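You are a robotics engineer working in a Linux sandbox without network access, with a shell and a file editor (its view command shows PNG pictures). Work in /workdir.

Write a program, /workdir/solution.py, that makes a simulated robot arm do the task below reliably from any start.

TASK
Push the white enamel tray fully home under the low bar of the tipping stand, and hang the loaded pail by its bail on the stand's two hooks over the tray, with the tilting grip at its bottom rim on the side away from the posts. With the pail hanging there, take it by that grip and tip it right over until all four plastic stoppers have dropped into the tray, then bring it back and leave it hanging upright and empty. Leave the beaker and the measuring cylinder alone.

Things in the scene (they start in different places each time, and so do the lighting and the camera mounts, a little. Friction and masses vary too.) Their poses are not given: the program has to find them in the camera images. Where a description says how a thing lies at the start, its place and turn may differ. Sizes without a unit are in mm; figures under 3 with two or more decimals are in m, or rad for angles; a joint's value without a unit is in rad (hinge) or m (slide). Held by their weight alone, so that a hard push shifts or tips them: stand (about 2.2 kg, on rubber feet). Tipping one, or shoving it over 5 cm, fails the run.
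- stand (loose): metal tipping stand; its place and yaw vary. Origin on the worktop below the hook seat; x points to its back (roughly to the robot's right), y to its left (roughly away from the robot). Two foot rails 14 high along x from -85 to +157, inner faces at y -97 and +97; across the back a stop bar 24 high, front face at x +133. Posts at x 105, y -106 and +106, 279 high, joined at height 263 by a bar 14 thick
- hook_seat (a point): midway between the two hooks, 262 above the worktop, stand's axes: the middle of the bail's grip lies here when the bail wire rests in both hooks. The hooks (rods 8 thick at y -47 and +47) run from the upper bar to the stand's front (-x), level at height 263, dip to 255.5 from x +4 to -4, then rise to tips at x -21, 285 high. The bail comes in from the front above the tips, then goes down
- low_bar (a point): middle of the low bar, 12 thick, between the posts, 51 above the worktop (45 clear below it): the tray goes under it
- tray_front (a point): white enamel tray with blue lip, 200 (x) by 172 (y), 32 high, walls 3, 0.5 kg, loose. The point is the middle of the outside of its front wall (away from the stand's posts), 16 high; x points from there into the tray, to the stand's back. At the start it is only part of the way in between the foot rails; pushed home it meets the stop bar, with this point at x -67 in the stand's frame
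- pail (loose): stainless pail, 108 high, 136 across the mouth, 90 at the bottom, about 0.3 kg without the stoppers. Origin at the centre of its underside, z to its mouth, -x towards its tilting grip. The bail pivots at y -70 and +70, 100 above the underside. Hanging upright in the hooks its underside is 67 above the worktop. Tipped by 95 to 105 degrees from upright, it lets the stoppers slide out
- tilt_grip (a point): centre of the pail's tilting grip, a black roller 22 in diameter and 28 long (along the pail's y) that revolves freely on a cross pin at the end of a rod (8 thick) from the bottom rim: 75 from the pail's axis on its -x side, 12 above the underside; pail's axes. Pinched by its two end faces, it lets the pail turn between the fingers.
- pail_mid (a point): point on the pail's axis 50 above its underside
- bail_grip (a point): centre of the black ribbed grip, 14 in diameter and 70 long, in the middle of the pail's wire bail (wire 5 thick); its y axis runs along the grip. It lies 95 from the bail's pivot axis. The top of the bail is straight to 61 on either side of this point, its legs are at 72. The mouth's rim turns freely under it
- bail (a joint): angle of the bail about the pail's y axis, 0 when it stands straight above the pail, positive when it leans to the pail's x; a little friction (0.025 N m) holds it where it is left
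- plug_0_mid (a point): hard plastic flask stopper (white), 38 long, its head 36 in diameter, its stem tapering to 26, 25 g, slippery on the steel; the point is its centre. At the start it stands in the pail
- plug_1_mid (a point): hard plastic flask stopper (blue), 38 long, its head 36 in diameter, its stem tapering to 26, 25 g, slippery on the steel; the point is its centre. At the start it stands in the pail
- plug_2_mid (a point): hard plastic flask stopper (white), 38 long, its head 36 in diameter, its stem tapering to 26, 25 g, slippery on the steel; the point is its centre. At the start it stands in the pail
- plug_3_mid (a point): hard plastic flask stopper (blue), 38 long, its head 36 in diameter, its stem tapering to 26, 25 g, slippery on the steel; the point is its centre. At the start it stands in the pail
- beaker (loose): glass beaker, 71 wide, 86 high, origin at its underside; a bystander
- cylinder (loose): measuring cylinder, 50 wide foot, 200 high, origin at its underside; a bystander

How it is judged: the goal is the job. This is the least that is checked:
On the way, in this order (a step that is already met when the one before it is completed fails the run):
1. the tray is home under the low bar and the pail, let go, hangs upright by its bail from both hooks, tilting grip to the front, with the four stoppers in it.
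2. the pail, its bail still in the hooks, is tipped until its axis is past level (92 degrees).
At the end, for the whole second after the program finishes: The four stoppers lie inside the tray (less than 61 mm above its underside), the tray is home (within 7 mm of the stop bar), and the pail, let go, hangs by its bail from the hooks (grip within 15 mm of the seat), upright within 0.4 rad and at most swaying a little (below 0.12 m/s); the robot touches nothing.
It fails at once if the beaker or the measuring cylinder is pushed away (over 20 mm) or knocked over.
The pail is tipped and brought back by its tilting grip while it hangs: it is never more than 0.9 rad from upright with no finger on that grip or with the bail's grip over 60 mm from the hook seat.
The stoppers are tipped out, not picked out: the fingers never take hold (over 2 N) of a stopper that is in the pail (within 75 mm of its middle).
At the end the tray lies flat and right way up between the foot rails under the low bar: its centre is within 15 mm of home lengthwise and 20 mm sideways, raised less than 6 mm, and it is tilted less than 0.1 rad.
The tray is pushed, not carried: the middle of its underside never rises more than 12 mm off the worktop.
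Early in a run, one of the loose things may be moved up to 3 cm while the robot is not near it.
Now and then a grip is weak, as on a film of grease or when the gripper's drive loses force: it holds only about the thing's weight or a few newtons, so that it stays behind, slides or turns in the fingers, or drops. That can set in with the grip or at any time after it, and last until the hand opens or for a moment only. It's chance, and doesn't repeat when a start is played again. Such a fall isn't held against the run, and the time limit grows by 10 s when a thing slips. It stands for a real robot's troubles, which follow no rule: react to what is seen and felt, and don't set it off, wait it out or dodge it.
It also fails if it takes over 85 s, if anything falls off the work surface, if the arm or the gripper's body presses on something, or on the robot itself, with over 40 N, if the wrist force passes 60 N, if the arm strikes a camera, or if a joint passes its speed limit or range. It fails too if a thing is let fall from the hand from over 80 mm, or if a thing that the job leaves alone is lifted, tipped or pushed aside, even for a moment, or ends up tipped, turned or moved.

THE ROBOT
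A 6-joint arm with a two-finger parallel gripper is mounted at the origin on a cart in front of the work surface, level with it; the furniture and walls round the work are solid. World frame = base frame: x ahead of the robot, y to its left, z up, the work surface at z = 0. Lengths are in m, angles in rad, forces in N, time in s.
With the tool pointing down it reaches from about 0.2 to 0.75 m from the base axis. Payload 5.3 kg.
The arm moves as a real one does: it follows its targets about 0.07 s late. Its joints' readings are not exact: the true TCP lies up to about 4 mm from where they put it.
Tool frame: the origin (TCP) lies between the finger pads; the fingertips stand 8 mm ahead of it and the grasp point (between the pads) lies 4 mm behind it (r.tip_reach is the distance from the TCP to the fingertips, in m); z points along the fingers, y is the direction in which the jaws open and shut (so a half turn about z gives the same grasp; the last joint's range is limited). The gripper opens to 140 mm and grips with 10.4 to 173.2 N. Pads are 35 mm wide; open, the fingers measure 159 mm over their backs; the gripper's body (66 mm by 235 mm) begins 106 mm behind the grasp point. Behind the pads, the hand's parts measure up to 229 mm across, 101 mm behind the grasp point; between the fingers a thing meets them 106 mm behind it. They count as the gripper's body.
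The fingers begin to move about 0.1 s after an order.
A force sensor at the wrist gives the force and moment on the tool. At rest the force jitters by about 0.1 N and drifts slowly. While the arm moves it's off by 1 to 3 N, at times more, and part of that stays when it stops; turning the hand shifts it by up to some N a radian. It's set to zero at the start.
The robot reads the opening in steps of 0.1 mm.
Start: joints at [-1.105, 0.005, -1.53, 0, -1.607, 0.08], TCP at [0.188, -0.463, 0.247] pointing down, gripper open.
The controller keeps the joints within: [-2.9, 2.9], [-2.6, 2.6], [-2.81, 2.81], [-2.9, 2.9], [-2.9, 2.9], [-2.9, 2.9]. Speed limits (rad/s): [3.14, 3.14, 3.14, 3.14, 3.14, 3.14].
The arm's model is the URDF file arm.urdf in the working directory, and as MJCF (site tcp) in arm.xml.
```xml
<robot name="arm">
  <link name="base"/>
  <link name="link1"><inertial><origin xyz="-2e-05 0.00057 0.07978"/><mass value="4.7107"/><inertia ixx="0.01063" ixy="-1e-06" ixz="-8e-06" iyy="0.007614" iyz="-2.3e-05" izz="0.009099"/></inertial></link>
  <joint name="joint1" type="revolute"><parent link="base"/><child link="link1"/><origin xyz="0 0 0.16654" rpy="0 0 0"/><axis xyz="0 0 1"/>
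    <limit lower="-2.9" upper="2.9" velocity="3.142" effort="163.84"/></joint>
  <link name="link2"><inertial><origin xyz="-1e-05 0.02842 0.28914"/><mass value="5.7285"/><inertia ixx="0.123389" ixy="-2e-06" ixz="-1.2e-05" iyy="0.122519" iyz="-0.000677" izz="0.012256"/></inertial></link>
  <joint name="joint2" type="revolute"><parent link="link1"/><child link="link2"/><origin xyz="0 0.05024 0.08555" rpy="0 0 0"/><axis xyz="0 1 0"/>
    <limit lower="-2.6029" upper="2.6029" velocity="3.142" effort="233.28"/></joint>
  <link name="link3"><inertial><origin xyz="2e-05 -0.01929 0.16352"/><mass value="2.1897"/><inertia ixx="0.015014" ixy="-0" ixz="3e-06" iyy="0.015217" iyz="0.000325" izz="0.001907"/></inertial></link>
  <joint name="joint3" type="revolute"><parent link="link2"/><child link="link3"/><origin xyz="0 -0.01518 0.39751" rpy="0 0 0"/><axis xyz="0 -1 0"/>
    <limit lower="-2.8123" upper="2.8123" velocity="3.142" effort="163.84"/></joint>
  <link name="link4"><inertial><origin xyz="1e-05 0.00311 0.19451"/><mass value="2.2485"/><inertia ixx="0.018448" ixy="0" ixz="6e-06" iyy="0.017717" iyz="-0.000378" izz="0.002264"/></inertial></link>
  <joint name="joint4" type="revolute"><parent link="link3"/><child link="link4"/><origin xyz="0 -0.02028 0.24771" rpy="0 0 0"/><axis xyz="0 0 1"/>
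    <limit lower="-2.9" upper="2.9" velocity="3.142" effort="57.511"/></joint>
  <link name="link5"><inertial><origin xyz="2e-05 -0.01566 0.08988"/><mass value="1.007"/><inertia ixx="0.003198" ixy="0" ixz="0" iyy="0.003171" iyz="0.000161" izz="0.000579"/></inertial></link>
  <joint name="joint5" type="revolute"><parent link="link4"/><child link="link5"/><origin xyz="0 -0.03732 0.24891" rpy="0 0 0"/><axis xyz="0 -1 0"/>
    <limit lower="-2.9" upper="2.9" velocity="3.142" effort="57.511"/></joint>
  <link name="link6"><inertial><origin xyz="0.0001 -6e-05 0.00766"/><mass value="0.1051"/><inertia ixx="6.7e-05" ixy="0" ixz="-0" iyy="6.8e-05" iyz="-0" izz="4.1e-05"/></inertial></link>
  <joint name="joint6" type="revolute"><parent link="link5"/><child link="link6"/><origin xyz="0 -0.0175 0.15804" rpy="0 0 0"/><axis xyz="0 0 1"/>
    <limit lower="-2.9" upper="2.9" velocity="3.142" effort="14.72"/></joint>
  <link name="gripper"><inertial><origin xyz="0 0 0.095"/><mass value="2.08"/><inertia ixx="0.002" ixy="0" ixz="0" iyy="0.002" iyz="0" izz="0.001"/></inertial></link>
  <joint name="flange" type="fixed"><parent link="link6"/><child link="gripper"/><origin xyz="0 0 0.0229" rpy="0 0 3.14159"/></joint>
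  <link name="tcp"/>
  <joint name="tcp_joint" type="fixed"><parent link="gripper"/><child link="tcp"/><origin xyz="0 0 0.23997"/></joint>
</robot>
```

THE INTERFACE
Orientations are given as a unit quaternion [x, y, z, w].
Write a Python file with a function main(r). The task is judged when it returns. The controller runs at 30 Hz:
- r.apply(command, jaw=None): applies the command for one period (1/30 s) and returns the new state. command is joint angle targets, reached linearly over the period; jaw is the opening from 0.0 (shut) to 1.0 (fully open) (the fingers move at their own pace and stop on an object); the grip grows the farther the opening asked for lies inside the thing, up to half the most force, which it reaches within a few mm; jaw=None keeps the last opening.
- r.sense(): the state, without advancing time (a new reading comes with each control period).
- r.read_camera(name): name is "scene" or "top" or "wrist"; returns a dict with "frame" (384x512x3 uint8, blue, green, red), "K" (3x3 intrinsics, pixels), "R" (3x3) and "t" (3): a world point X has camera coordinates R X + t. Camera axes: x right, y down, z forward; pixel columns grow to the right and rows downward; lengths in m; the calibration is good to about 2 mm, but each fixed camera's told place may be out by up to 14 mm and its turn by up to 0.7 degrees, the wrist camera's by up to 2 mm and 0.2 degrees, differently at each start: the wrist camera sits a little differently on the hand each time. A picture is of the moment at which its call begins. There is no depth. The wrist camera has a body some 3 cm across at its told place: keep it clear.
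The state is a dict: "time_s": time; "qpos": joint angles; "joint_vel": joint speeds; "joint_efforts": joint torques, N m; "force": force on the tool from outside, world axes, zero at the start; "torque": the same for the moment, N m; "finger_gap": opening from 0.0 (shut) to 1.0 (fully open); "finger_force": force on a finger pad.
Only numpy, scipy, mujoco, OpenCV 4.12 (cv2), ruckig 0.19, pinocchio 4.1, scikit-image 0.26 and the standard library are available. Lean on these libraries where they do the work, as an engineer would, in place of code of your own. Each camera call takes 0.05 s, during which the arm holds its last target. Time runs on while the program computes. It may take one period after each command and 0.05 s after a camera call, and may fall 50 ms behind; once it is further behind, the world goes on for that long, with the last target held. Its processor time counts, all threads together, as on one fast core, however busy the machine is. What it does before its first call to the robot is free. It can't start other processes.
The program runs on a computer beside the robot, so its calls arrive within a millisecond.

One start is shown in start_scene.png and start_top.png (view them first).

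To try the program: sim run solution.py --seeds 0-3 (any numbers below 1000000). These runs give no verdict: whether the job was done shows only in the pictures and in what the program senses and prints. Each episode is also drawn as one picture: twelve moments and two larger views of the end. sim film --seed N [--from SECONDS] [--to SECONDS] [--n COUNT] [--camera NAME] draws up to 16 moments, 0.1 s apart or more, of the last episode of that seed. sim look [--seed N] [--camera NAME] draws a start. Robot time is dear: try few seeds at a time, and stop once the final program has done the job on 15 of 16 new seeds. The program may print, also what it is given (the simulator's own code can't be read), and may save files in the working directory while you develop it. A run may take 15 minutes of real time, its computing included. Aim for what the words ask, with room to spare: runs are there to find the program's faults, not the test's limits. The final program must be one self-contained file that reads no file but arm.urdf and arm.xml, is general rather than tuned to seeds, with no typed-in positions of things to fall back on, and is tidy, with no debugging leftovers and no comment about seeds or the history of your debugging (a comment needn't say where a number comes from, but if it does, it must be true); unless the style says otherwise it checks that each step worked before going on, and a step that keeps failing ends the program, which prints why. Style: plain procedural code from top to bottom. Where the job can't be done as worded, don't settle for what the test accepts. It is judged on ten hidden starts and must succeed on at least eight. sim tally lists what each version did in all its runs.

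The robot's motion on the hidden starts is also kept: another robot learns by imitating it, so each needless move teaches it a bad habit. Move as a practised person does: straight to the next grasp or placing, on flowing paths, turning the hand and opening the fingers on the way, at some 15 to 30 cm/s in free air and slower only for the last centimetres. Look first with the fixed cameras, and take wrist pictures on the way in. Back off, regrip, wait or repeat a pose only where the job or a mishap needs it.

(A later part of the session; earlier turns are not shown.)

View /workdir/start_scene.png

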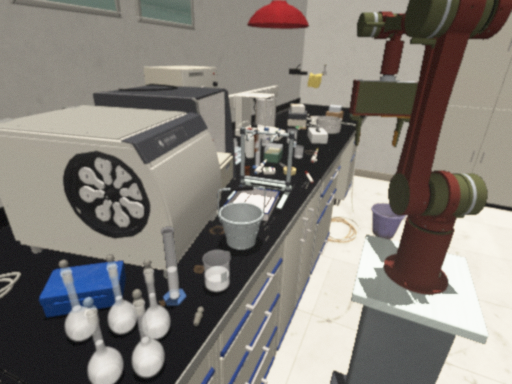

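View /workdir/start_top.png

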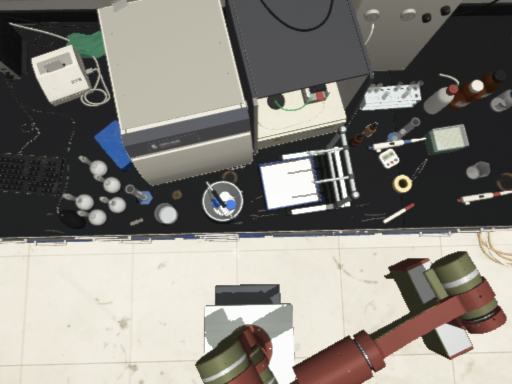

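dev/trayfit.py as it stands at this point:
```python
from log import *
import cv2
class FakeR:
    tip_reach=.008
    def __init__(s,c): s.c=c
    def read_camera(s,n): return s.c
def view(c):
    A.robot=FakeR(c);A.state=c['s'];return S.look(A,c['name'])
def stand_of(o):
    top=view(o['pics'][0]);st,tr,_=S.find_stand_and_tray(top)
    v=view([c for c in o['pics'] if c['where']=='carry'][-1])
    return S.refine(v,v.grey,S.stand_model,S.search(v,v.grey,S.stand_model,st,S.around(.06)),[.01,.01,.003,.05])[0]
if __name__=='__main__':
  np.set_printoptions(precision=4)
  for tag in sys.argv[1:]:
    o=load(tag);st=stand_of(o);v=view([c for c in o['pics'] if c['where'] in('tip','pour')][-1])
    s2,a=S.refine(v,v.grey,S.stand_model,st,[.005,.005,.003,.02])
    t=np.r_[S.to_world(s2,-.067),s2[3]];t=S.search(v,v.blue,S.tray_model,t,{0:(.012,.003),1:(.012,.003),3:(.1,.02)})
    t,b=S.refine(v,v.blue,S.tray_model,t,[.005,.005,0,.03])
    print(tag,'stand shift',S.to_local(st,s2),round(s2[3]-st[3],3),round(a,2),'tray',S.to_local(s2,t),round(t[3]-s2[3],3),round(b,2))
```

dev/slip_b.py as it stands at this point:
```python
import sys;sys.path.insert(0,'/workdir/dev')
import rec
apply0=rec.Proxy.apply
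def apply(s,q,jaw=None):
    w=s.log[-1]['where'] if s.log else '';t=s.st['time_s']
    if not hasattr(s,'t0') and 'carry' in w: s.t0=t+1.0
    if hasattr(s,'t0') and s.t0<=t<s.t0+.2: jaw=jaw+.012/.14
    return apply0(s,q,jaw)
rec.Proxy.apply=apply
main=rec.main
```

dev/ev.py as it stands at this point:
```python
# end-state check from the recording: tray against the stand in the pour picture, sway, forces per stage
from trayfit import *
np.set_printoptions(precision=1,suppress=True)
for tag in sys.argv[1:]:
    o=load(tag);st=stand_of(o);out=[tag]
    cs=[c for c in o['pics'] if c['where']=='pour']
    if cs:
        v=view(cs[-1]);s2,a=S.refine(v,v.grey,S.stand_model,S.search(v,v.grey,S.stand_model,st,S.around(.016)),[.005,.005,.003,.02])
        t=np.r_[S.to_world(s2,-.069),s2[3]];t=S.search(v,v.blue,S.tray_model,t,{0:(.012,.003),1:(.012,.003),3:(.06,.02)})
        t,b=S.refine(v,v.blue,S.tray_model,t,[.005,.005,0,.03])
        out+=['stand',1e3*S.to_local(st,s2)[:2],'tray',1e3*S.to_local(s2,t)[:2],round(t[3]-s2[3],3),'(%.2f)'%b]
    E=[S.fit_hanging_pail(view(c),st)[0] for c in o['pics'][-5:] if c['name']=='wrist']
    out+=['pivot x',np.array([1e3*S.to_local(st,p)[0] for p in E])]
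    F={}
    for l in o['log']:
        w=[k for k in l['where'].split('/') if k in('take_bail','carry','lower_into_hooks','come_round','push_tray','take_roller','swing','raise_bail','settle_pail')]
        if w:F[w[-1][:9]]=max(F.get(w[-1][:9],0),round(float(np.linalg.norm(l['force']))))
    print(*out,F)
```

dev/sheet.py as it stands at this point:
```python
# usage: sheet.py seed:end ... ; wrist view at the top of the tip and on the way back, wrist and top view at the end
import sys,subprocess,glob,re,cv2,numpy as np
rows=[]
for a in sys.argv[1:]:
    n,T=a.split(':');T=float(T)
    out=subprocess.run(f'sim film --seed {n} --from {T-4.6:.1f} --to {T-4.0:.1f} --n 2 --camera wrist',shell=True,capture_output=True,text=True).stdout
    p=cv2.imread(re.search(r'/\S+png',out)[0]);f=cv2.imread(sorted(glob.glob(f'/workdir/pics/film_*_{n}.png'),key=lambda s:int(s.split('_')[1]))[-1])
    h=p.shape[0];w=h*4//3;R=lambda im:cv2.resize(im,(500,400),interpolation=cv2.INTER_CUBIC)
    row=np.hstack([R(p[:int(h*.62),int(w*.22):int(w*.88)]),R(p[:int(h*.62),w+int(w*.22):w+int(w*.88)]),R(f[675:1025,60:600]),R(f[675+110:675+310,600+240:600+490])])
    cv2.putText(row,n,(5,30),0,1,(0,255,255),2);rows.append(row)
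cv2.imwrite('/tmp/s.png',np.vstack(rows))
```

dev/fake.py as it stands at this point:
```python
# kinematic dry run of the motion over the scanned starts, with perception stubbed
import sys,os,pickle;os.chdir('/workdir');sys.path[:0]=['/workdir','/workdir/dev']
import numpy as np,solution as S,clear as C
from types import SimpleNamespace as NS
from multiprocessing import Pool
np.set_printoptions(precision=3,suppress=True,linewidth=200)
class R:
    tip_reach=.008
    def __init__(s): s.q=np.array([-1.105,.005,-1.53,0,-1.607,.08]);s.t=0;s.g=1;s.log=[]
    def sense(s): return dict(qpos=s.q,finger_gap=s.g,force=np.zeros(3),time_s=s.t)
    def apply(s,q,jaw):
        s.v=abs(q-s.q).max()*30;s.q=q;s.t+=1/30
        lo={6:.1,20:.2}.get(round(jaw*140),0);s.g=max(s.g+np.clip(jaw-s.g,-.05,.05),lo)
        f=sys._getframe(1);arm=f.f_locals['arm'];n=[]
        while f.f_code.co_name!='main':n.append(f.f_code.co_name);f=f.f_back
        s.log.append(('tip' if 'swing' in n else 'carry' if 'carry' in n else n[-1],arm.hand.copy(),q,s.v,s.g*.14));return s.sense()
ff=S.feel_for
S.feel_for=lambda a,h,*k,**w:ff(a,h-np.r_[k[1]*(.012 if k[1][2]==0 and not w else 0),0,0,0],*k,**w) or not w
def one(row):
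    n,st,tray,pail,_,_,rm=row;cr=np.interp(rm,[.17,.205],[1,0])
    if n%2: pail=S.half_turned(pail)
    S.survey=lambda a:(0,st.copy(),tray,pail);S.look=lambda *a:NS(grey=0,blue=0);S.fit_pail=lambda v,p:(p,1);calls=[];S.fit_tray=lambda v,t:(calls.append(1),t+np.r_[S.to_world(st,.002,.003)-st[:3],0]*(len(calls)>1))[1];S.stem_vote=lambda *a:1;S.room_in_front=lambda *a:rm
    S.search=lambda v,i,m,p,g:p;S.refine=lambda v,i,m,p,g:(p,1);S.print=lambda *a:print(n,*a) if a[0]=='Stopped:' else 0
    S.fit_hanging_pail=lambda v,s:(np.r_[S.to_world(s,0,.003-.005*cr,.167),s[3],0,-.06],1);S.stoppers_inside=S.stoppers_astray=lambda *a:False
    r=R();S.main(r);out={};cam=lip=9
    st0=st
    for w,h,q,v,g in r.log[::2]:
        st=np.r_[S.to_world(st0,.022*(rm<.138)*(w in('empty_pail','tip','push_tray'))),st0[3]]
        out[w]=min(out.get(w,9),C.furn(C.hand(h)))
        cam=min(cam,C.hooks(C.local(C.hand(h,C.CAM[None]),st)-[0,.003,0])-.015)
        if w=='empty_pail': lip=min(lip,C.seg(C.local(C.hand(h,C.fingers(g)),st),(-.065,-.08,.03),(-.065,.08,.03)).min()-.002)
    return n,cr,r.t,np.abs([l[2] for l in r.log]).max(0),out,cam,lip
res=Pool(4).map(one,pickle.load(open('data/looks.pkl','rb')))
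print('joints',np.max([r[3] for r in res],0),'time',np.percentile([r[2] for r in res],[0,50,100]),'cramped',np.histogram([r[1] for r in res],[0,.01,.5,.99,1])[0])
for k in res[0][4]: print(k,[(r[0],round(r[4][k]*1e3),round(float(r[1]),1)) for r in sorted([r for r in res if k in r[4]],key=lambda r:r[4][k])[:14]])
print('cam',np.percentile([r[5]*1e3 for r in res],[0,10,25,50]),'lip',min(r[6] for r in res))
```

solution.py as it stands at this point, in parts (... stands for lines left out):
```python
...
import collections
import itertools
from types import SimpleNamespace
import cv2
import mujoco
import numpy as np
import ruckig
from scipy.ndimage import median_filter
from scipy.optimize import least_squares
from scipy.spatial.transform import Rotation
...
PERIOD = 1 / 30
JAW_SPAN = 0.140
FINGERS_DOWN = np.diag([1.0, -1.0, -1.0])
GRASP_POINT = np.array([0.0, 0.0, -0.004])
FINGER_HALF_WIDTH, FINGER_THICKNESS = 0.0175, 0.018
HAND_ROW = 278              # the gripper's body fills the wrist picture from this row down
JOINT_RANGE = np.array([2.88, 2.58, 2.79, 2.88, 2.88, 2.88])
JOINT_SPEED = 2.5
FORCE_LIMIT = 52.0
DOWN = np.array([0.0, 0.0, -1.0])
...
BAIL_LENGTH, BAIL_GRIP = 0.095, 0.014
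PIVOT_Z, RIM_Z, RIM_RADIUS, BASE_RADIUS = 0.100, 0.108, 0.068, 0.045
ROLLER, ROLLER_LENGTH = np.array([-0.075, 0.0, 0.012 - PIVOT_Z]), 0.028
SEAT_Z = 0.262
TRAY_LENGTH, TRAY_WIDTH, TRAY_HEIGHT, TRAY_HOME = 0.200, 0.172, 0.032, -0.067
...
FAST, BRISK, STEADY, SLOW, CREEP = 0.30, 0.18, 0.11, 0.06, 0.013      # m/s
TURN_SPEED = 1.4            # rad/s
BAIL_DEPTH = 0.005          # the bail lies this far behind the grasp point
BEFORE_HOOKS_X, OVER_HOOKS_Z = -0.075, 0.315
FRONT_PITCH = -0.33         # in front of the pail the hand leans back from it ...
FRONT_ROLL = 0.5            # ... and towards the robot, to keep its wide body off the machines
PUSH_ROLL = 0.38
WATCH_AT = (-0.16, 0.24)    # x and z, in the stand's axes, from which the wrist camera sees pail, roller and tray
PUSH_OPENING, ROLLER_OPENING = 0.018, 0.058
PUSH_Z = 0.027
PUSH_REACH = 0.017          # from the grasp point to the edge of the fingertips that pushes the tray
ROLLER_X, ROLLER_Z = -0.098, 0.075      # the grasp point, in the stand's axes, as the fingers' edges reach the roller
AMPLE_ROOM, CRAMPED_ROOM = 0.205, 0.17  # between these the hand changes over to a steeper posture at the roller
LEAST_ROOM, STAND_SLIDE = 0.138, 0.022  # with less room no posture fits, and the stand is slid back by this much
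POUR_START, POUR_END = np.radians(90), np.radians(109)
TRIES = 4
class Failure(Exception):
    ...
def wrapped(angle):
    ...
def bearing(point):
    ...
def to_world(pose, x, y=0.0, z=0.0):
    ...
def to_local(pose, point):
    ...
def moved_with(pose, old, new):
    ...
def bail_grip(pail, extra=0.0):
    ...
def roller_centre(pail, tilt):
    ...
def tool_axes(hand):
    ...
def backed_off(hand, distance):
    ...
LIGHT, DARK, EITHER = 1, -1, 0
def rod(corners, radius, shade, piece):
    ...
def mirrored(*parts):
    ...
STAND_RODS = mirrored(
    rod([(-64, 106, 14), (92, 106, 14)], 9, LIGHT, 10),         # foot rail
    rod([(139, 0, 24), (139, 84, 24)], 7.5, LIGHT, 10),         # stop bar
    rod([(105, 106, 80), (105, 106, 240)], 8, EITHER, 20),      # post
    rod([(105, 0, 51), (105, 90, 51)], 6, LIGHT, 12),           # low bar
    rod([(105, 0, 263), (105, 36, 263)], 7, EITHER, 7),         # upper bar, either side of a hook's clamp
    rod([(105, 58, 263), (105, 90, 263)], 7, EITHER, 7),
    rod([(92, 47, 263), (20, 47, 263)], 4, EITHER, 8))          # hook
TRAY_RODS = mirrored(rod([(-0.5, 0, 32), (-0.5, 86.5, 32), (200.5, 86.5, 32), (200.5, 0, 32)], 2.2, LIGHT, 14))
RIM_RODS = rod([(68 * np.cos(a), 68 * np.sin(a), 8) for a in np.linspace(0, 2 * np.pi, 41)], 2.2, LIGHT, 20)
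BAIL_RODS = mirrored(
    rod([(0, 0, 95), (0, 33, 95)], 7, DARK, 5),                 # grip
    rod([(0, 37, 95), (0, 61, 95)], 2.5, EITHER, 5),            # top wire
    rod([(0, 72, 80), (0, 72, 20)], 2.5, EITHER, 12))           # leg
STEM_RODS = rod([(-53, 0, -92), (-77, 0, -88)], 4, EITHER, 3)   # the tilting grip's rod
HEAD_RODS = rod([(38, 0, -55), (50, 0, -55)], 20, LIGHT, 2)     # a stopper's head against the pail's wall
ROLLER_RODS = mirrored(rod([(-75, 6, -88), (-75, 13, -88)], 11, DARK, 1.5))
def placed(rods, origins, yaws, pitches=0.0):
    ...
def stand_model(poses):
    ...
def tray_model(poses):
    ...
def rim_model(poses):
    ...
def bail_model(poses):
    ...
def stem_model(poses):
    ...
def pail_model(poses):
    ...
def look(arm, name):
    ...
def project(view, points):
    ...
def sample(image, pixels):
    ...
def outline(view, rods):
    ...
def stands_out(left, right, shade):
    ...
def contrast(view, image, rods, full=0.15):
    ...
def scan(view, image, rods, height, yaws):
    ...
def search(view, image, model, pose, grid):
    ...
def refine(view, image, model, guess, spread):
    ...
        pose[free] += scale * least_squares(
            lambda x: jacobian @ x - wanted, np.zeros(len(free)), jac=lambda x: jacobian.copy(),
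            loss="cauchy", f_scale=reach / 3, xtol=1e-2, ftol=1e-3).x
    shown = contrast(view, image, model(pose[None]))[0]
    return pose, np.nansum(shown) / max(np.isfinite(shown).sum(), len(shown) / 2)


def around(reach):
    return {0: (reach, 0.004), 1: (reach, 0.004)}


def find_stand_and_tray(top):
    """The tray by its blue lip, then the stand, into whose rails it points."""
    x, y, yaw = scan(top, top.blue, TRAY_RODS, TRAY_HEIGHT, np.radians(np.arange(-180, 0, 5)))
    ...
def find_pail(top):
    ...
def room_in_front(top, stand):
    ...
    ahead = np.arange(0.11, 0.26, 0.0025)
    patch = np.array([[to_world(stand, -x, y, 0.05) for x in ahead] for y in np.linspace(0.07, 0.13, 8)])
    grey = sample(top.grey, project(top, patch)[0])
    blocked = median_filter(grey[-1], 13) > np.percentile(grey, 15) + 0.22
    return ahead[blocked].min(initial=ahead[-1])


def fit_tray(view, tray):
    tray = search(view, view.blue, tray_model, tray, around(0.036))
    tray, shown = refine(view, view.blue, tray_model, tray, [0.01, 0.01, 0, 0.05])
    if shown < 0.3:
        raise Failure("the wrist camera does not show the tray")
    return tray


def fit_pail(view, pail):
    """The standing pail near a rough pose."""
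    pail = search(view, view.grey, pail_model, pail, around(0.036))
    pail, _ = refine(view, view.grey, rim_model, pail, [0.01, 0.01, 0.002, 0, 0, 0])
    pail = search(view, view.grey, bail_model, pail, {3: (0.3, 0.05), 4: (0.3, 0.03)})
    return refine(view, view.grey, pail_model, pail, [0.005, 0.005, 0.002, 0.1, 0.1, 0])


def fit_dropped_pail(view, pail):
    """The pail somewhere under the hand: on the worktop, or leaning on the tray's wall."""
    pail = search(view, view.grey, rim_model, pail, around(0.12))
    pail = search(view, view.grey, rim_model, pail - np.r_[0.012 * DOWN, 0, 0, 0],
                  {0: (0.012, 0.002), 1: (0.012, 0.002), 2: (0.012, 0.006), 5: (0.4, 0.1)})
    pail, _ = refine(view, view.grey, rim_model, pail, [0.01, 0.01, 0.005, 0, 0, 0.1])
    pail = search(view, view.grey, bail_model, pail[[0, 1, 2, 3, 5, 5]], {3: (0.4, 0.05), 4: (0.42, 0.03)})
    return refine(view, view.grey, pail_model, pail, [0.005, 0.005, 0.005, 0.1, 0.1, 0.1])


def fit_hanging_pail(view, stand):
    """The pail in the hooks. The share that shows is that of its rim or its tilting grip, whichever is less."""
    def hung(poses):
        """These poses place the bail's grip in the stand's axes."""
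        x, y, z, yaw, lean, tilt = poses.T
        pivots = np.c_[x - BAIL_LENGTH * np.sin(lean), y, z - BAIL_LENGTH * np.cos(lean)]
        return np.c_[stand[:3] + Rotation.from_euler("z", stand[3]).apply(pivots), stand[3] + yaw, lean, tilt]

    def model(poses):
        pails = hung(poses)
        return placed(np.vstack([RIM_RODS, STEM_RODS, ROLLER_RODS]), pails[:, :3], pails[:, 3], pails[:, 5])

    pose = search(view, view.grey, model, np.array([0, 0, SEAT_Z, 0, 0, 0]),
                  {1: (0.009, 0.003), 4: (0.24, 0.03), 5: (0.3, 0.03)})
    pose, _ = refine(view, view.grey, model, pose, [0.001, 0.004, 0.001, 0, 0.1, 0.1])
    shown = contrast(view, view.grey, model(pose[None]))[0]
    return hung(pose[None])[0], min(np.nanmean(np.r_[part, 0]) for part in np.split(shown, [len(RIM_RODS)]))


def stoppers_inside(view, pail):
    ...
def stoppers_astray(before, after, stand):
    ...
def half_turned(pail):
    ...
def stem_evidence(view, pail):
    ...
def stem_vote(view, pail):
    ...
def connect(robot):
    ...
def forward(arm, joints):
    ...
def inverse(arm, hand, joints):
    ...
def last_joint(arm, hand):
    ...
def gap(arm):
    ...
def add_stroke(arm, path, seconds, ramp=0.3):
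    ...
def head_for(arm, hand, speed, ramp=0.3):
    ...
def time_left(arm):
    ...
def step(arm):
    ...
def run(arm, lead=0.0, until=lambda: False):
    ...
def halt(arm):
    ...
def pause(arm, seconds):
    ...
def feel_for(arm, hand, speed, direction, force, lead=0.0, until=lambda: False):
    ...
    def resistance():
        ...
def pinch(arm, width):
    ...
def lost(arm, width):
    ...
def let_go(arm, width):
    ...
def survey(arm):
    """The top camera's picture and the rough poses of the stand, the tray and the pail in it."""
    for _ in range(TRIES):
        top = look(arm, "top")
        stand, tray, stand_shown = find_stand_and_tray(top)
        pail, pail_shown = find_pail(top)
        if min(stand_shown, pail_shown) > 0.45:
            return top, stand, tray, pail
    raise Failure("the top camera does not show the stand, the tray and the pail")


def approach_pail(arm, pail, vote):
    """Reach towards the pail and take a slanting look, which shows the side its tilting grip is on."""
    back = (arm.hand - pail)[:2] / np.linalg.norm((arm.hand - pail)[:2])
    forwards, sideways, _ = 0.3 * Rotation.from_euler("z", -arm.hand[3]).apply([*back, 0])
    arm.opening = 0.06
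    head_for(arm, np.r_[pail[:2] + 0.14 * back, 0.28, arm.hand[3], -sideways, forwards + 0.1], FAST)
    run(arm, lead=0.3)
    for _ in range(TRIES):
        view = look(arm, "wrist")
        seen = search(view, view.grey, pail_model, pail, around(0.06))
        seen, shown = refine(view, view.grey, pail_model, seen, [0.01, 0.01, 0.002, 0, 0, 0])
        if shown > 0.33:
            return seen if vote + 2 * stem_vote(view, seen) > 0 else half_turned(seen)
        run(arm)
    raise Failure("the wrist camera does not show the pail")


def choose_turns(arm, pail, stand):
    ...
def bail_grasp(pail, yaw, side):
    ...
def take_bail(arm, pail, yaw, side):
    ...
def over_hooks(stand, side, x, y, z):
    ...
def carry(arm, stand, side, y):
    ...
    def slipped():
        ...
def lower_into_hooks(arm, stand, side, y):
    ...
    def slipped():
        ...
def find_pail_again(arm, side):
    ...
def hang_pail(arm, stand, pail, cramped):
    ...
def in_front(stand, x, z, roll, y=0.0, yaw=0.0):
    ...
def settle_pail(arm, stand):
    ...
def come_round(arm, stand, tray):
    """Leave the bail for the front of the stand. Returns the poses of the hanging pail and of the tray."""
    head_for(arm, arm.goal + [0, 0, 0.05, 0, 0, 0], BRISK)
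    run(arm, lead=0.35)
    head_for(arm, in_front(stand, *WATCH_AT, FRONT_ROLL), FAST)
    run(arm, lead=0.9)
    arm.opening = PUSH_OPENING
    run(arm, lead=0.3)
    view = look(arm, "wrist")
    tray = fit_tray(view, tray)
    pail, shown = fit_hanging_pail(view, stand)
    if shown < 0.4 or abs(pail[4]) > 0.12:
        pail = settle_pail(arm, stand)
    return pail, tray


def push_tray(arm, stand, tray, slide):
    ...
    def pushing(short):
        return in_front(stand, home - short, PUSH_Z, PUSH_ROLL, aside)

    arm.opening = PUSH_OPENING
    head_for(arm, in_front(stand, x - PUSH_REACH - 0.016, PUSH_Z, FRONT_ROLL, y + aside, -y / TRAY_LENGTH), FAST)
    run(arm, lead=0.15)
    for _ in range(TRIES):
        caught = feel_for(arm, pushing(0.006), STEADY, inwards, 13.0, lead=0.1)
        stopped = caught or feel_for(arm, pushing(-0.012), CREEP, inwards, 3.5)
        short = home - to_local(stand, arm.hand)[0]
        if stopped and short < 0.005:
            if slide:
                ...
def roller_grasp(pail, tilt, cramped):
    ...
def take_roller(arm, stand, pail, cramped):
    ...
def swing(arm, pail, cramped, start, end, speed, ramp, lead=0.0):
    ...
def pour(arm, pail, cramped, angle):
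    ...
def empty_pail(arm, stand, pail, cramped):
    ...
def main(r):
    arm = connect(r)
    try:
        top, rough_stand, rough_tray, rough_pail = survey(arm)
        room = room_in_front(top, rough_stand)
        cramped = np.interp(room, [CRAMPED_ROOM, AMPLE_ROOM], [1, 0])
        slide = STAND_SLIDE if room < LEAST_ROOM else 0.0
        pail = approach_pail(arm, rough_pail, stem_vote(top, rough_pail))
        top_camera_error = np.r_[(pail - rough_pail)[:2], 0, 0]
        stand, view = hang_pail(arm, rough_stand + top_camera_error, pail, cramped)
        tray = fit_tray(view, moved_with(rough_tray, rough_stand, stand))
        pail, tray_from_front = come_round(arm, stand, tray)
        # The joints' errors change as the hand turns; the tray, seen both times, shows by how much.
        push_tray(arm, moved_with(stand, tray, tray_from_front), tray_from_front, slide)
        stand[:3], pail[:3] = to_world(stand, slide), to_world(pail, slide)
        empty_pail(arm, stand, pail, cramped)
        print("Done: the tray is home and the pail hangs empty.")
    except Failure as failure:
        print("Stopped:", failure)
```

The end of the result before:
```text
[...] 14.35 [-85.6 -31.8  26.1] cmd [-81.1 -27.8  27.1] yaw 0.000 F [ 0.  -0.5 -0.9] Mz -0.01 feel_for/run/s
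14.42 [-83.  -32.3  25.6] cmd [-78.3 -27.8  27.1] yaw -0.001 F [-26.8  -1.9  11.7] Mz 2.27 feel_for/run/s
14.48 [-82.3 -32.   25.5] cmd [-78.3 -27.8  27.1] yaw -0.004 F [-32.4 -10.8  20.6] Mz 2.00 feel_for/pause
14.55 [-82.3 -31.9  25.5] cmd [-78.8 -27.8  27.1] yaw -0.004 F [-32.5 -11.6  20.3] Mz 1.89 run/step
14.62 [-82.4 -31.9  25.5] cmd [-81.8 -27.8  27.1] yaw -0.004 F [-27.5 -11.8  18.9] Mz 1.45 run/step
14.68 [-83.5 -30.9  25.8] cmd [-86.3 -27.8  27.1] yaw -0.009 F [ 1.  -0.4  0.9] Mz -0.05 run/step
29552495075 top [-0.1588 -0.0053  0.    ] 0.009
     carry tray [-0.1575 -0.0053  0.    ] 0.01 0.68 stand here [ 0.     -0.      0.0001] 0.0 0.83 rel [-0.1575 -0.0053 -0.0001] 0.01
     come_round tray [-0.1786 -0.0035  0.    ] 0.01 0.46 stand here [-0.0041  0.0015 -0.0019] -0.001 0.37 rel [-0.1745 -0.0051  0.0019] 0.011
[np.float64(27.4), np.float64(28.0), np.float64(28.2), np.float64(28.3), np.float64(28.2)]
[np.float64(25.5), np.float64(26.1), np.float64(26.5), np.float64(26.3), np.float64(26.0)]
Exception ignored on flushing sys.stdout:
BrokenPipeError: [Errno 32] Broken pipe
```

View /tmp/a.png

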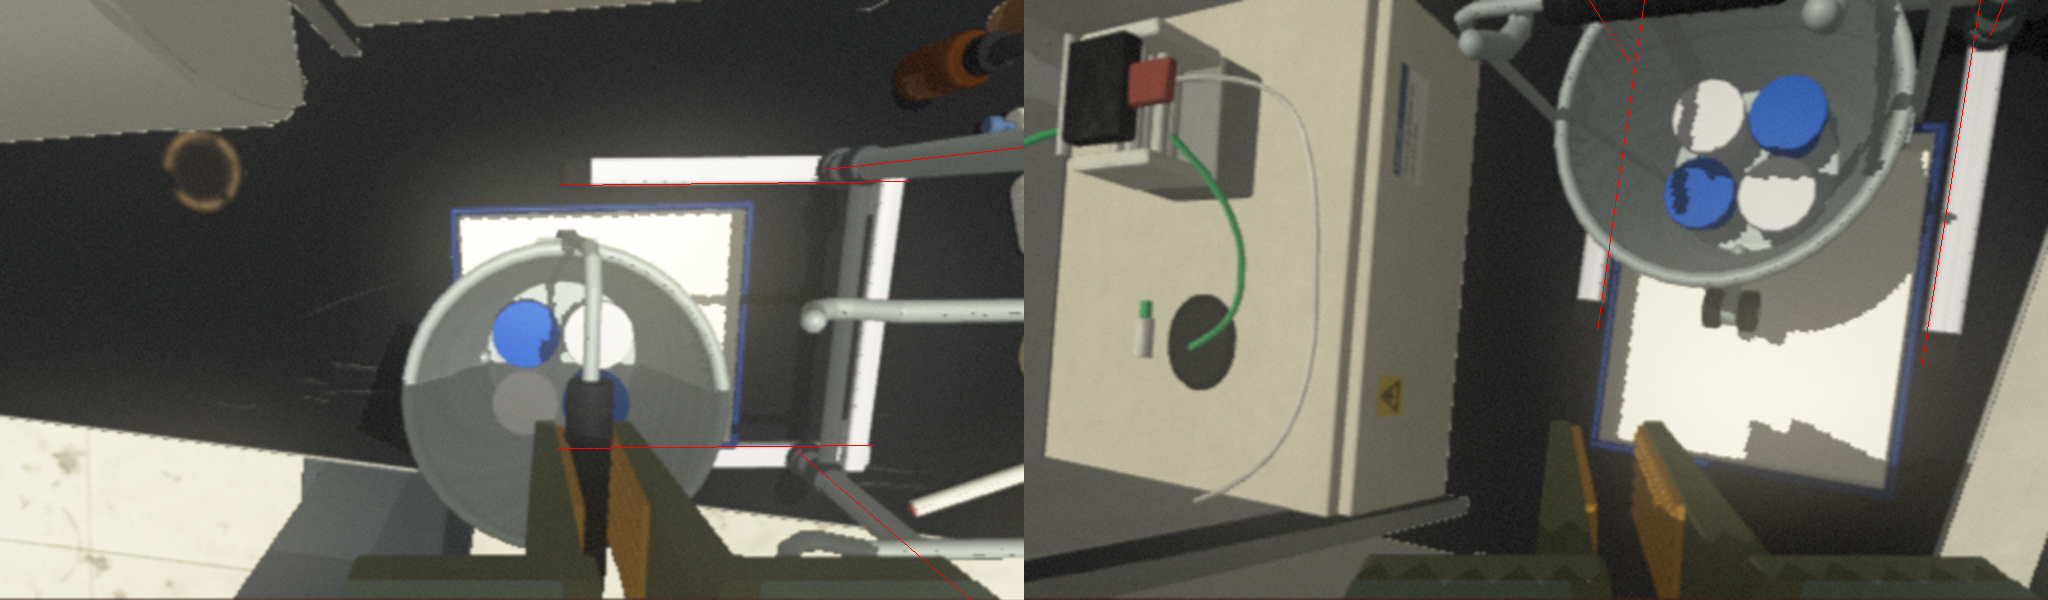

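```bash
cd /workdir/dev; cat > tr2.py <<'E'
from trayfit import *
from solution import *
np.set_printoptions(precision=1,linewidth=220)
for f in sorted(glob.glob('/workdir/data/run_2*.pkl')):
    o=load(f[-15:-4]);cs=[c for c in o['pics'] if c['where']=='carry'];rs=[c for c in o['pics'] if c['where']=='come_round']
    if not rs: continue
    top=view(o['pics'][0]);s0,t0,_=find_stand_and_tray(top);st=stand_of(o);v=view(cs[-1]);t=fit_tray(v,moved_with(t0,s0,st));w=view(rs[-1])
    out=[]
    for vv,reach in((v,.036),(w,.036),(w,.008)):
        g=moved_with(t0,s0,st) if vv is v else t
        p,sh=refine(vv,vv.blue,tray_model,search(vv,vv.blue,tray_model,g,around(reach)),[.01,.01,0,.05])
        xs=np.arange(-.036,.037,.001);sc=np.nansum(contrast(vv,vv.blue,tray_model(np.array([np.r_[to_world(p,x),p[3]] for x in xs]))),1)
        out+=[1e3*to_local(t,p)[:2],'%.2f m%.0f |'%(sh,sc[abs(xs)<.002].max()-sc[abs(xs)>.006].max())]
    hit=[to_local(st,gp(l['qpos']))[0] for l in o['log'] if l['where'].startswith('push_tray/feel') and l['force']@(to_world(st,1)-st[:3])<-9]
    xs=np.arange(-.008,.012,.002);P=np.array([[to_world(p,x,y,.032) for x in xs] for y in np.linspace(-.07,.07,9)]);b=np.nanmedian(sample(w.blue,project(w,P)[0]),0)
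    print(f[-9:-4],*out,'contact %.1f'%(1e3*hit[0]) if hit else '',(100*b).round())
E
python3 tr2.py
```

```text
21413 [0. 0.] 0.72 m17 | [3.7 3.4] 0.63 m8 | [3.7 3.4] 0.63 m8 |  [ 4.  5. 20. 57. 63. 38.  1. -4. -3. -4.]
42397 [0. 0.] 0.72 m17 | [3.5 3.6] 0.62 m8 | [3.5 3.6] 0.62 m8 | contact -82.6 [ 4.  6. 18. 57. 64. 40.  1. -3. -4. -4.]
95936 [0. 0.] 0.68 m15 | [2.9 3.6] 0.63 m9 | [2.9 3.6] 0.63 m9 | contact -83.8 [-1.  0. 16. 52. 57. 32.  1.  1.  1.  2.]
83200 [0. 0.] 0.67 m15 | [2. 2.] 0.64 m11 | [2. 2.] 0.64 m11 | contact -85.0 [-15. -14.  -8.  14.  21.   2. -17. -19. -19. -19.]
42680 [0. 0.] 0.71 m15 | [2.8 3.2] 0.59 m8 | [2.8 3.2] 0.59 m8 | contact -83.6 [-3. -2.  2. 15. 19.  9. -3. -4. -4. -4.]
42957 [0. 0.] 0.72 m16 | [3.3 3.4] 0.60 m7 | [3.3 3.4] 0.60 m7 | contact -83.6 [ 4.  6. 21. 59. 63. 37. -0. -4. -4. -4.]
53654 [0. 0.] 0.70 m16 | [3.  3.8] 0.63 m8 | [3.  3.8] 0.63 m8 | contact -84.1 [-1.  1. 16. 54. 57. 30.  1.  1.  1.  1.]
15538 [0. 0.] 0.72 m17 | [5.4 2.3] 0.60 m8 | [5.4 2.3] 0.60 m8 | contact -82.0 [ -0.   2.  15.  49.  53.  26.  -6.  -9. -10. -10.]
45887 [0. 0.] 0.66 m14 | [-24.1   4.6] 0.49 m-8 | [6.3 3.7] 0.49 m-5 | contact -120.1 [58. 61. 35.  3. -0.  0.  0.  0.  0.  0.]
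49359 [0. 0.] 0.71 m14 | [-0.2  4.5] 0.62 m10 | [-0.2  4.5] 0.62 m10 | contact -116.3 [ 3.  6. 18. 45. 55. 25. -1. -5. -5. -5.]
32659 [0. 0.] 0.67 m15 | [2.3 1.3] 0.64 m10 | [2.3 1.3] 0.64 m10 | contact -85.4 [ 0.  3. 23. 60. 62. 32.  1. -2. -2. -2.]
94439 [0. 0.] 0.72 m16 | [-0.1  4.3] 0.63 m10 | [-0.1  4.3] 0.63 m10 | contact -84.7 [ 2.  3. 17. 46. 52. 26. -2. -5. -5. -5.]
20867 [0. 0.] 0.66 m14 | [0.3 3.5] 0.61 m8 | [0.3 3.5] 0.61 m8 | contact -84.3 [ 3.  5. 20. 56. 66. 39.  4.  0.  0.  0.]
99679 [0. 0.] 0.67 m15 | [2.3 1.2] 0.63 m10 | [2.3 1.2] 0.63 m10 | contact -84.4 [ 2.  4. 20. 58. 65. 33.  1. -2. -2. -2.]
84156 [0. 0.] 0.67 m15 | [0.4 3.9] 0.61 m9 | [0.4 3.9] 0.61 m9 | contact -84.5 [ -2.  -2.  16.  51.  50.  24. -10. -11.  -9.  -5.]
42660 [0. 0.] 0.69 m16 | [-0. -0.] 0.63 m12 | [-0. -0.] 0.63 m12 | contact -86.6 [-2. -1. 13. 48. 51. 26. -6. -5. -4. -4.]
06229 [0. 0.] 0.68 m16 | [-0.   2.4] 0.65 m6 | [-0.   2.4] 0.65 m6 | contact -85.1 [ -8.  -6.  -5.   8.  12.   3.  -8. -10. -11. -10.]
95075 [0. 0.] 0.68 m16 | [12.5  2.1] 0.45 m-7 | [0.2 2. ] 0.61 m7 | contact -174.0 [-11. -12.  -8.   1.   1.  -3. -10. -11. -11. -11.]
77854 [0. 0.] 0.71 m16 | [3.3 1.9] 0.62 m9 | [3.3 1.9] 0.62 m9 |  [ 2.  2. 16. 54. 61. 30. -2. -5. -4. -4.]
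23043 [0. 0.] 0.72 m16 | [5.2 2.3] 0.61 m8 | [5.2 2.3] 0.61 m8 | contact -82.1 [  0.   1.  12.  46.  53.  25.  -7. -10. -10. -10.]
```

```bash
cd /workdir && python3 - <<'E'
s=open('solution.py').read()
def rep(a,b):
    global s
    assert s.count(a)==1,(s.count(a),a)
    s=s.replace(a,b)
rep('''def fit_tray(view, tray):
    tray = search(view, view.blue, tray_model, tray, around(0.036))
''','''def fit_tray(view, tray, reach):
    """The tray between the rails, within `reach` of a rough pose along its length."""
    def model(poses):
        return tray_model(laid(poses))

    def laid(poses):
        """These poses are given from the rough one."""
        return np.c_[tray[:3] + Rotation.from_euler("z", tray[3]).apply(poses[:, :3]), tray[3] + poses[:, 3]]

    pose = search(view, view.blue, model, np.zeros(4), {0: (reach, 0.002), 1: (0.01, 0.002), 3: (0.03, 0.015)})
    pose, shown = refine(view, view.blue, model, pose, [0.003, 0.003, 0, 0.02])
''')
rep('''    tray, shown = refine(view, view.blue, tray_model, tray, [0.01, 0.01, 0, 0.05])
    if shown < 0.3:
        raise Failure("the wrist camera does not show the tray")
    return tray
''','''    if shown < 0.3:
        raise Failure("the wrist camera does not show the tray")
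    return laid(pose[None])[0]
''')
rep('''    def model(poses):
        return tray_model(laid(poses))

    def laid(poses):
        """These poses are given from the rough one."""
        return np.c_[tray[:3] + Rotation.from_euler("z", tray[3]).apply(poses[:, :3]), tray[3] + poses[:, 3]]
''','''    def laid(poses):
        """These poses are given in the rough one's axes."""
        return np.c_[tray[:3] + Rotation.from_euler("z", tray[3]).apply(poses[:, :3]), tray[3] + poses[:, 3]]

    def model(poses):
        return tray_model(laid(poses))
''')
rep("tray = fit_tray(view, tray)","tray = fit_tray(view, tray, reach=0.008)")
rep("moved_with(rough_tray, rough_stand, stand))","moved_with(rough_tray, rough_stand, stand), reach=0.036)")
rep("""    for _ in range(TRIES):
        caught =""","""    for attempt in range(TRIES):
        caught =""")
rep("        if stopped and short < 0.005:\n","        # Once the corners are past the posts, a second stop in the same place can only be the stop bar.\n        if stopped and short < (0.015 if attempt else 0.005):\n")
open('solution.py','w').write(s)
E
cd dev; sed -i 's/S.fit_tray=lambda v,t:/S.fit_tray=lambda v,t,reach:/' fake.py; cat > stress.py <<'E'
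from trayfit import *
from solution import *
from multiprocessing import Pool
np.set_printoptions(precision=1,linewidth=220,suppress=True)
def one(f):
    r=np.random.default_rng(0);U=lambda *a:r.uniform(-1,1,len(a))*a
    o=load(f[-15:-4]);P={w:[c for c in o['pics'] if c['where']==w] for w in('approach_pail','take_bail','carry','come_round')}
    if not P['come_round']: return ''
    top=view(o['pics'][0]);s0,t0,_=find_stand_and_tray(top);p0,_=find_pail(top);st=stand_of(o)
    a,k,v,w=view(P['approach_pail'][0]),view(P['take_bail'][0]),view(P['carry'][-1]),view(P['come_round'][-1])
    def app(g): return refine(a,a.grey,pail_model,search(a,a.grey,pail_model,g,around(.06)),[.01,.01,.002,0,0,0])
    pa=app(p0)[0];t=fit_tray(v,moved_with(t0,s0,st),.036);N=12;R={}
    X=[app(p0+U(.025,.025,0,.03,.02,0)) for _ in range(N)];R['app']=np.ptp([x[0][:2] for x in X],axis=0).max();sa=min(x[1] for x in X)
    X=[fit_pail(k,pa+U(.025,.025,0,.1,.1,0)) for _ in range(N)];R['take']=np.ptp([bail_grip(x[0]) for x in X],axis=0).max();sk=min(x[1] for x in X)
    X=[refine(v,v.grey,stand_model,search(v,v.grey,stand_model,st+U(.035,.035,0,.02)-[0,0,st[2],0],around(.048)),[.01,.01,.003,.05]) for _ in range(N)];R['stand']=np.ptp([x[0][:3] for x in X],axis=0).max();ss=min(x[1] for x in X)
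    R['tray']=np.ptp([fit_tray(v,np.r_[to_world(t,*U(.03,.006)),t[3]+U(.02)],.036)[:2] for _ in range(N)],axis=0).max()
    X=[fit_tray(w,t+U(.002,.002,0,.008),.008) for _ in range(N)];R['front']=np.ptp([x[:2] for x in X],axis=0).max()
    H=[fit_hanging_pail(w,st+U(.002,.002,.001,.005)) for _ in range(N)];R['roller']=np.ptp([roller_centre(h[0],h[0][5]) for h in H],axis=0).max()
    return f[-9:-4]+' spread mm '+' '.join('%s %.1f'%(n,1e3*x) for n,x in R.items())+' | min shown %.2f %.2f %.2f %.2f | front-carry %s'%(sa,sk,ss,min(h[1] for h in H),1e3*to_local(t,np.median(X,0))[:2])
for l in Pool(4).map(one,sorted(glob.glob('/workdir/data/run_2*.pkl'))):
    if l: print(l)
E
python3 stress.py
```

```text
21413 spread mm app 2.3 take 0.4 stand 0.3 tray 0.1 front 0.2 roller 0.7 | min shown 0.58 0.71 0.92 0.63 | front-carry [3.7 3.5]
42397 spread mm app 1.9 take 0.4 stand 0.3 tray 0.2 front 0.1 roller 1.2 | min shown 0.57 0.73 0.92 0.59 | front-carry [3.6 3.6]
95936 spread mm app 1.7 take 0.2 stand 0.3 tray 0.3 front 0.1 roller 0.7 | min shown 0.84 0.80 0.92 0.84 | front-carry [2.9 3.6]
83200 spread mm app 0.4 take 0.5 stand 0.1 tray 0.2 front 0.1 roller 0.8 | min shown 0.37 0.70 0.90 0.60 | front-carry [2. 2.]
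42680 spread mm app 0.2 take 0.3 stand 0.7 tray 0.2 front 0.2 roller 0.9 | min shown 0.49 0.75 0.95 0.71 | front-carry [2.8 3.3]
42957 spread mm app 2.4 take 0.5 stand 0.2 tray 0.2 front 0.2 roller 0.8 | min shown 0.58 0.71 0.91 0.57 | front-carry [3.3 3.5]
53654 spread mm app 2.0 take 0.3 stand 0.6 tray 0.3 front 0.2 roller 1.4 | min shown 0.84 0.80 0.94 0.82 | front-carry [2.9 3.9]
15538 spread mm app 2.6 take 0.3 stand 0.6 tray 0.2 front 0.1 roller 0.9 | min shown 0.45 0.82 0.96 0.81 | front-carry [5.5 2.1]
45887 spread mm app 3.2 take 0.4 stand 0.3 tray 0.1 front 0.2 roller 0.7 | min shown 0.49 0.88 0.84 0.73 | front-carry [0.4 3.8]
49359 spread mm app 1.4 take 0.4 stand 1.2 tray 0.3 front 0.1 roller 1.3 | min shown 0.71 0.89 0.96 0.52 | front-carry [-0.2  4.4]
32659 spread mm app 2.8 take 0.6 stand 0.3 tray 0.2 front 0.1 roller 1.4 | min shown 0.80 0.74 0.92 0.74 | front-carry [2.3 1.4]
94439 spread mm app 1.7 take 0.3 stand 0.7 tray 0.3 front 0.1 roller 0.8 | min shown 0.71 0.89 0.96 0.64 | front-carry [-0.2  4.5]
20867 spread mm app 3.5 take 0.4 stand 0.4 tray 0.2 front 0.1 roller 0.7 | min shown 0.49 0.87 0.85 0.74 | front-carry [0.3 3.6]
99679 spread mm app 2.6 take 0.3 stand 0.7 tray 0.2 front 0.1 roller 1.5 | min shown 0.79 0.75 0.91 0.73 | front-carry [2.2 1.3]
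84156 spread mm app 3.9 take 18.3 stand 0.8 tray 0.1 front 0.1 roller 0.9 | min shown 0.46 0.42 0.94 0.82 | front-carry [0.4 3.9]
42660 spread mm app 1.2 take 0.3 stand 0.4 tray 0.2 front 0.2 roller 0.7 | min shown 0.77 0.87 0.91 0.74 | front-carry [ 0.  -0.2]
06229 spread mm app 2.2 take 0.4 stand 0.3 tray 0.1 front 0.2 roller 0.5 | min shown 0.56 0.59 0.83 0.74 | front-carry [-0.1  2.3]
95075 spread mm app 2.4 take 0.5 stand 0.2 tray 0.2 front 0.2 roller 0.7 | min shown 0.57 0.58 0.83 0.73 | front-carry [0.2 2.1]
77854 spread mm app 4.6 take 0.4 stand 0.2 tray 0.2 front 0.2 roller 1.5 | min shown 0.59 0.65 0.89 0.71 | front-carry [3.3 2.1]
23043 spread mm app 1.2 take 0.5 stand 0.7 tray 0.2 front 0.2 roller 0.9 | min shown 0.53 0.83 0.96 0.78 | front-carry [5.2 2.3]
```

```bash
cd /workdir && python3 - <<'E'
s=open('solution.py').read()
def rep(a,b):
    global s
    assert s.count(a)==1,(s.count(a),a)
    s=s.replace(a,b)
rep("def around(reach):\n    return {0: (reach, 0.004), 1: (reach, 0.004)}","def around(reach, spacing=0.004):\n    return {0: (reach, spacing), 1: (reach, spacing)}")
rep("pail_model, pail, around(0.036))","pail_model, pail, around(0.036, 0.003))")
rep("{0: (0.012, 0.002), 1: (0.012, 0.002), 2:","{**around(0.012, 0.002), 2:")
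rep("# Once the corners are past the posts, a second stop in the same place can only be the stop bar.","# This near home the corners are past the posts, so a stop that a second push confirms is the stop bar.")
open('solution.py','w').write(s);print(max(map(len,s.splitlines())))
E
cd dev; python3 stress.py | awk '{print $1,$6,$7,$19,$20}' | paste -sd' ' | fold -w 200; cd ..; (sim run solution.py --seeds 1015 > /tmp/r1.txt 2>&1 & sim run dev/slip_b.py --seeds 31 > /tmp/r2.txt 2>&1 & wait); cat /tmp/r1.txt /tmp/r2.txt | grep -v drawn; cd dev; python3 ev.py $(grep -oP 'rec \K\d+' /tmp/r2.txt); cd ..;  python3 dev/sheet.py 1015:$(grep -oP 'ran \(\K[\d.]+' /tmp/r1.txt) 31:$(grep -oP 'ran \(\K[\d.]+' /tmp/r2.txt | awk '{print $1-.8}')
```

View /tmp/s.png

```text
118
21413 take 0.5 0.58 0.71 42397 take 0.4 0.57 0.73 95936 take 0.3 0.84 0.80 83200 take 0.5 0.37 0.70 42680 take 0.3 0.49 0.75 42957 take 0.5 0.58 0.72 53654 take 0.4 0.84 0.80 15538 take 0.2 0.45 0.82 
45887 take 0.2 0.49 0.88 49359 take 0.5 0.71 0.89 32659 take 0.4 0.80 0.74 94439 take 0.3 0.71 0.89 20867 take 0.2 0.49 0.87 99679 take 0.3 0.79 0.75 84156 take 0.8 0.46 0.70 42660 take 0.4 0.77 0.87 
06229 take 0.3 0.56 0.59 95075 take 0.4 0.57 0.58 77854 take 0.5 0.59 0.65 23043 take 0.3 0.53 0.83
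seed 1015: ran (24.56 s, 0.09 s of it while the program computed)
  peaks (forces smoothed over 0.04 s; joint_speed as a share of its limit): {'wrist_N': 11.94, 'joint_speed': 0.77}
  printed:
    Done: the tray is home and the pail hangs empty.
1 run
seed 31: ran (30.41 s, 0.23 s of it while the program computed)
  peaks (forces smoothed over 0.04 s; joint_speed as a share of its limit): {'wrist_N': 11.27, 'joint_speed': 0.78}
  printed:
    The bail is not in the hand; taking it again.
    Done: the tray is home and the pail hangs empty.
    rec 29754472669 t 28.3
1 run
29754472669 pivot x [3.2 3.  3.  2.9 2.5] {'take_bail': 5, 'carry': 8, 'lower_int': 6, 'come_roun': 4, 'push_tray': 12, 'take_roll': 4, 'swing': 4}
```

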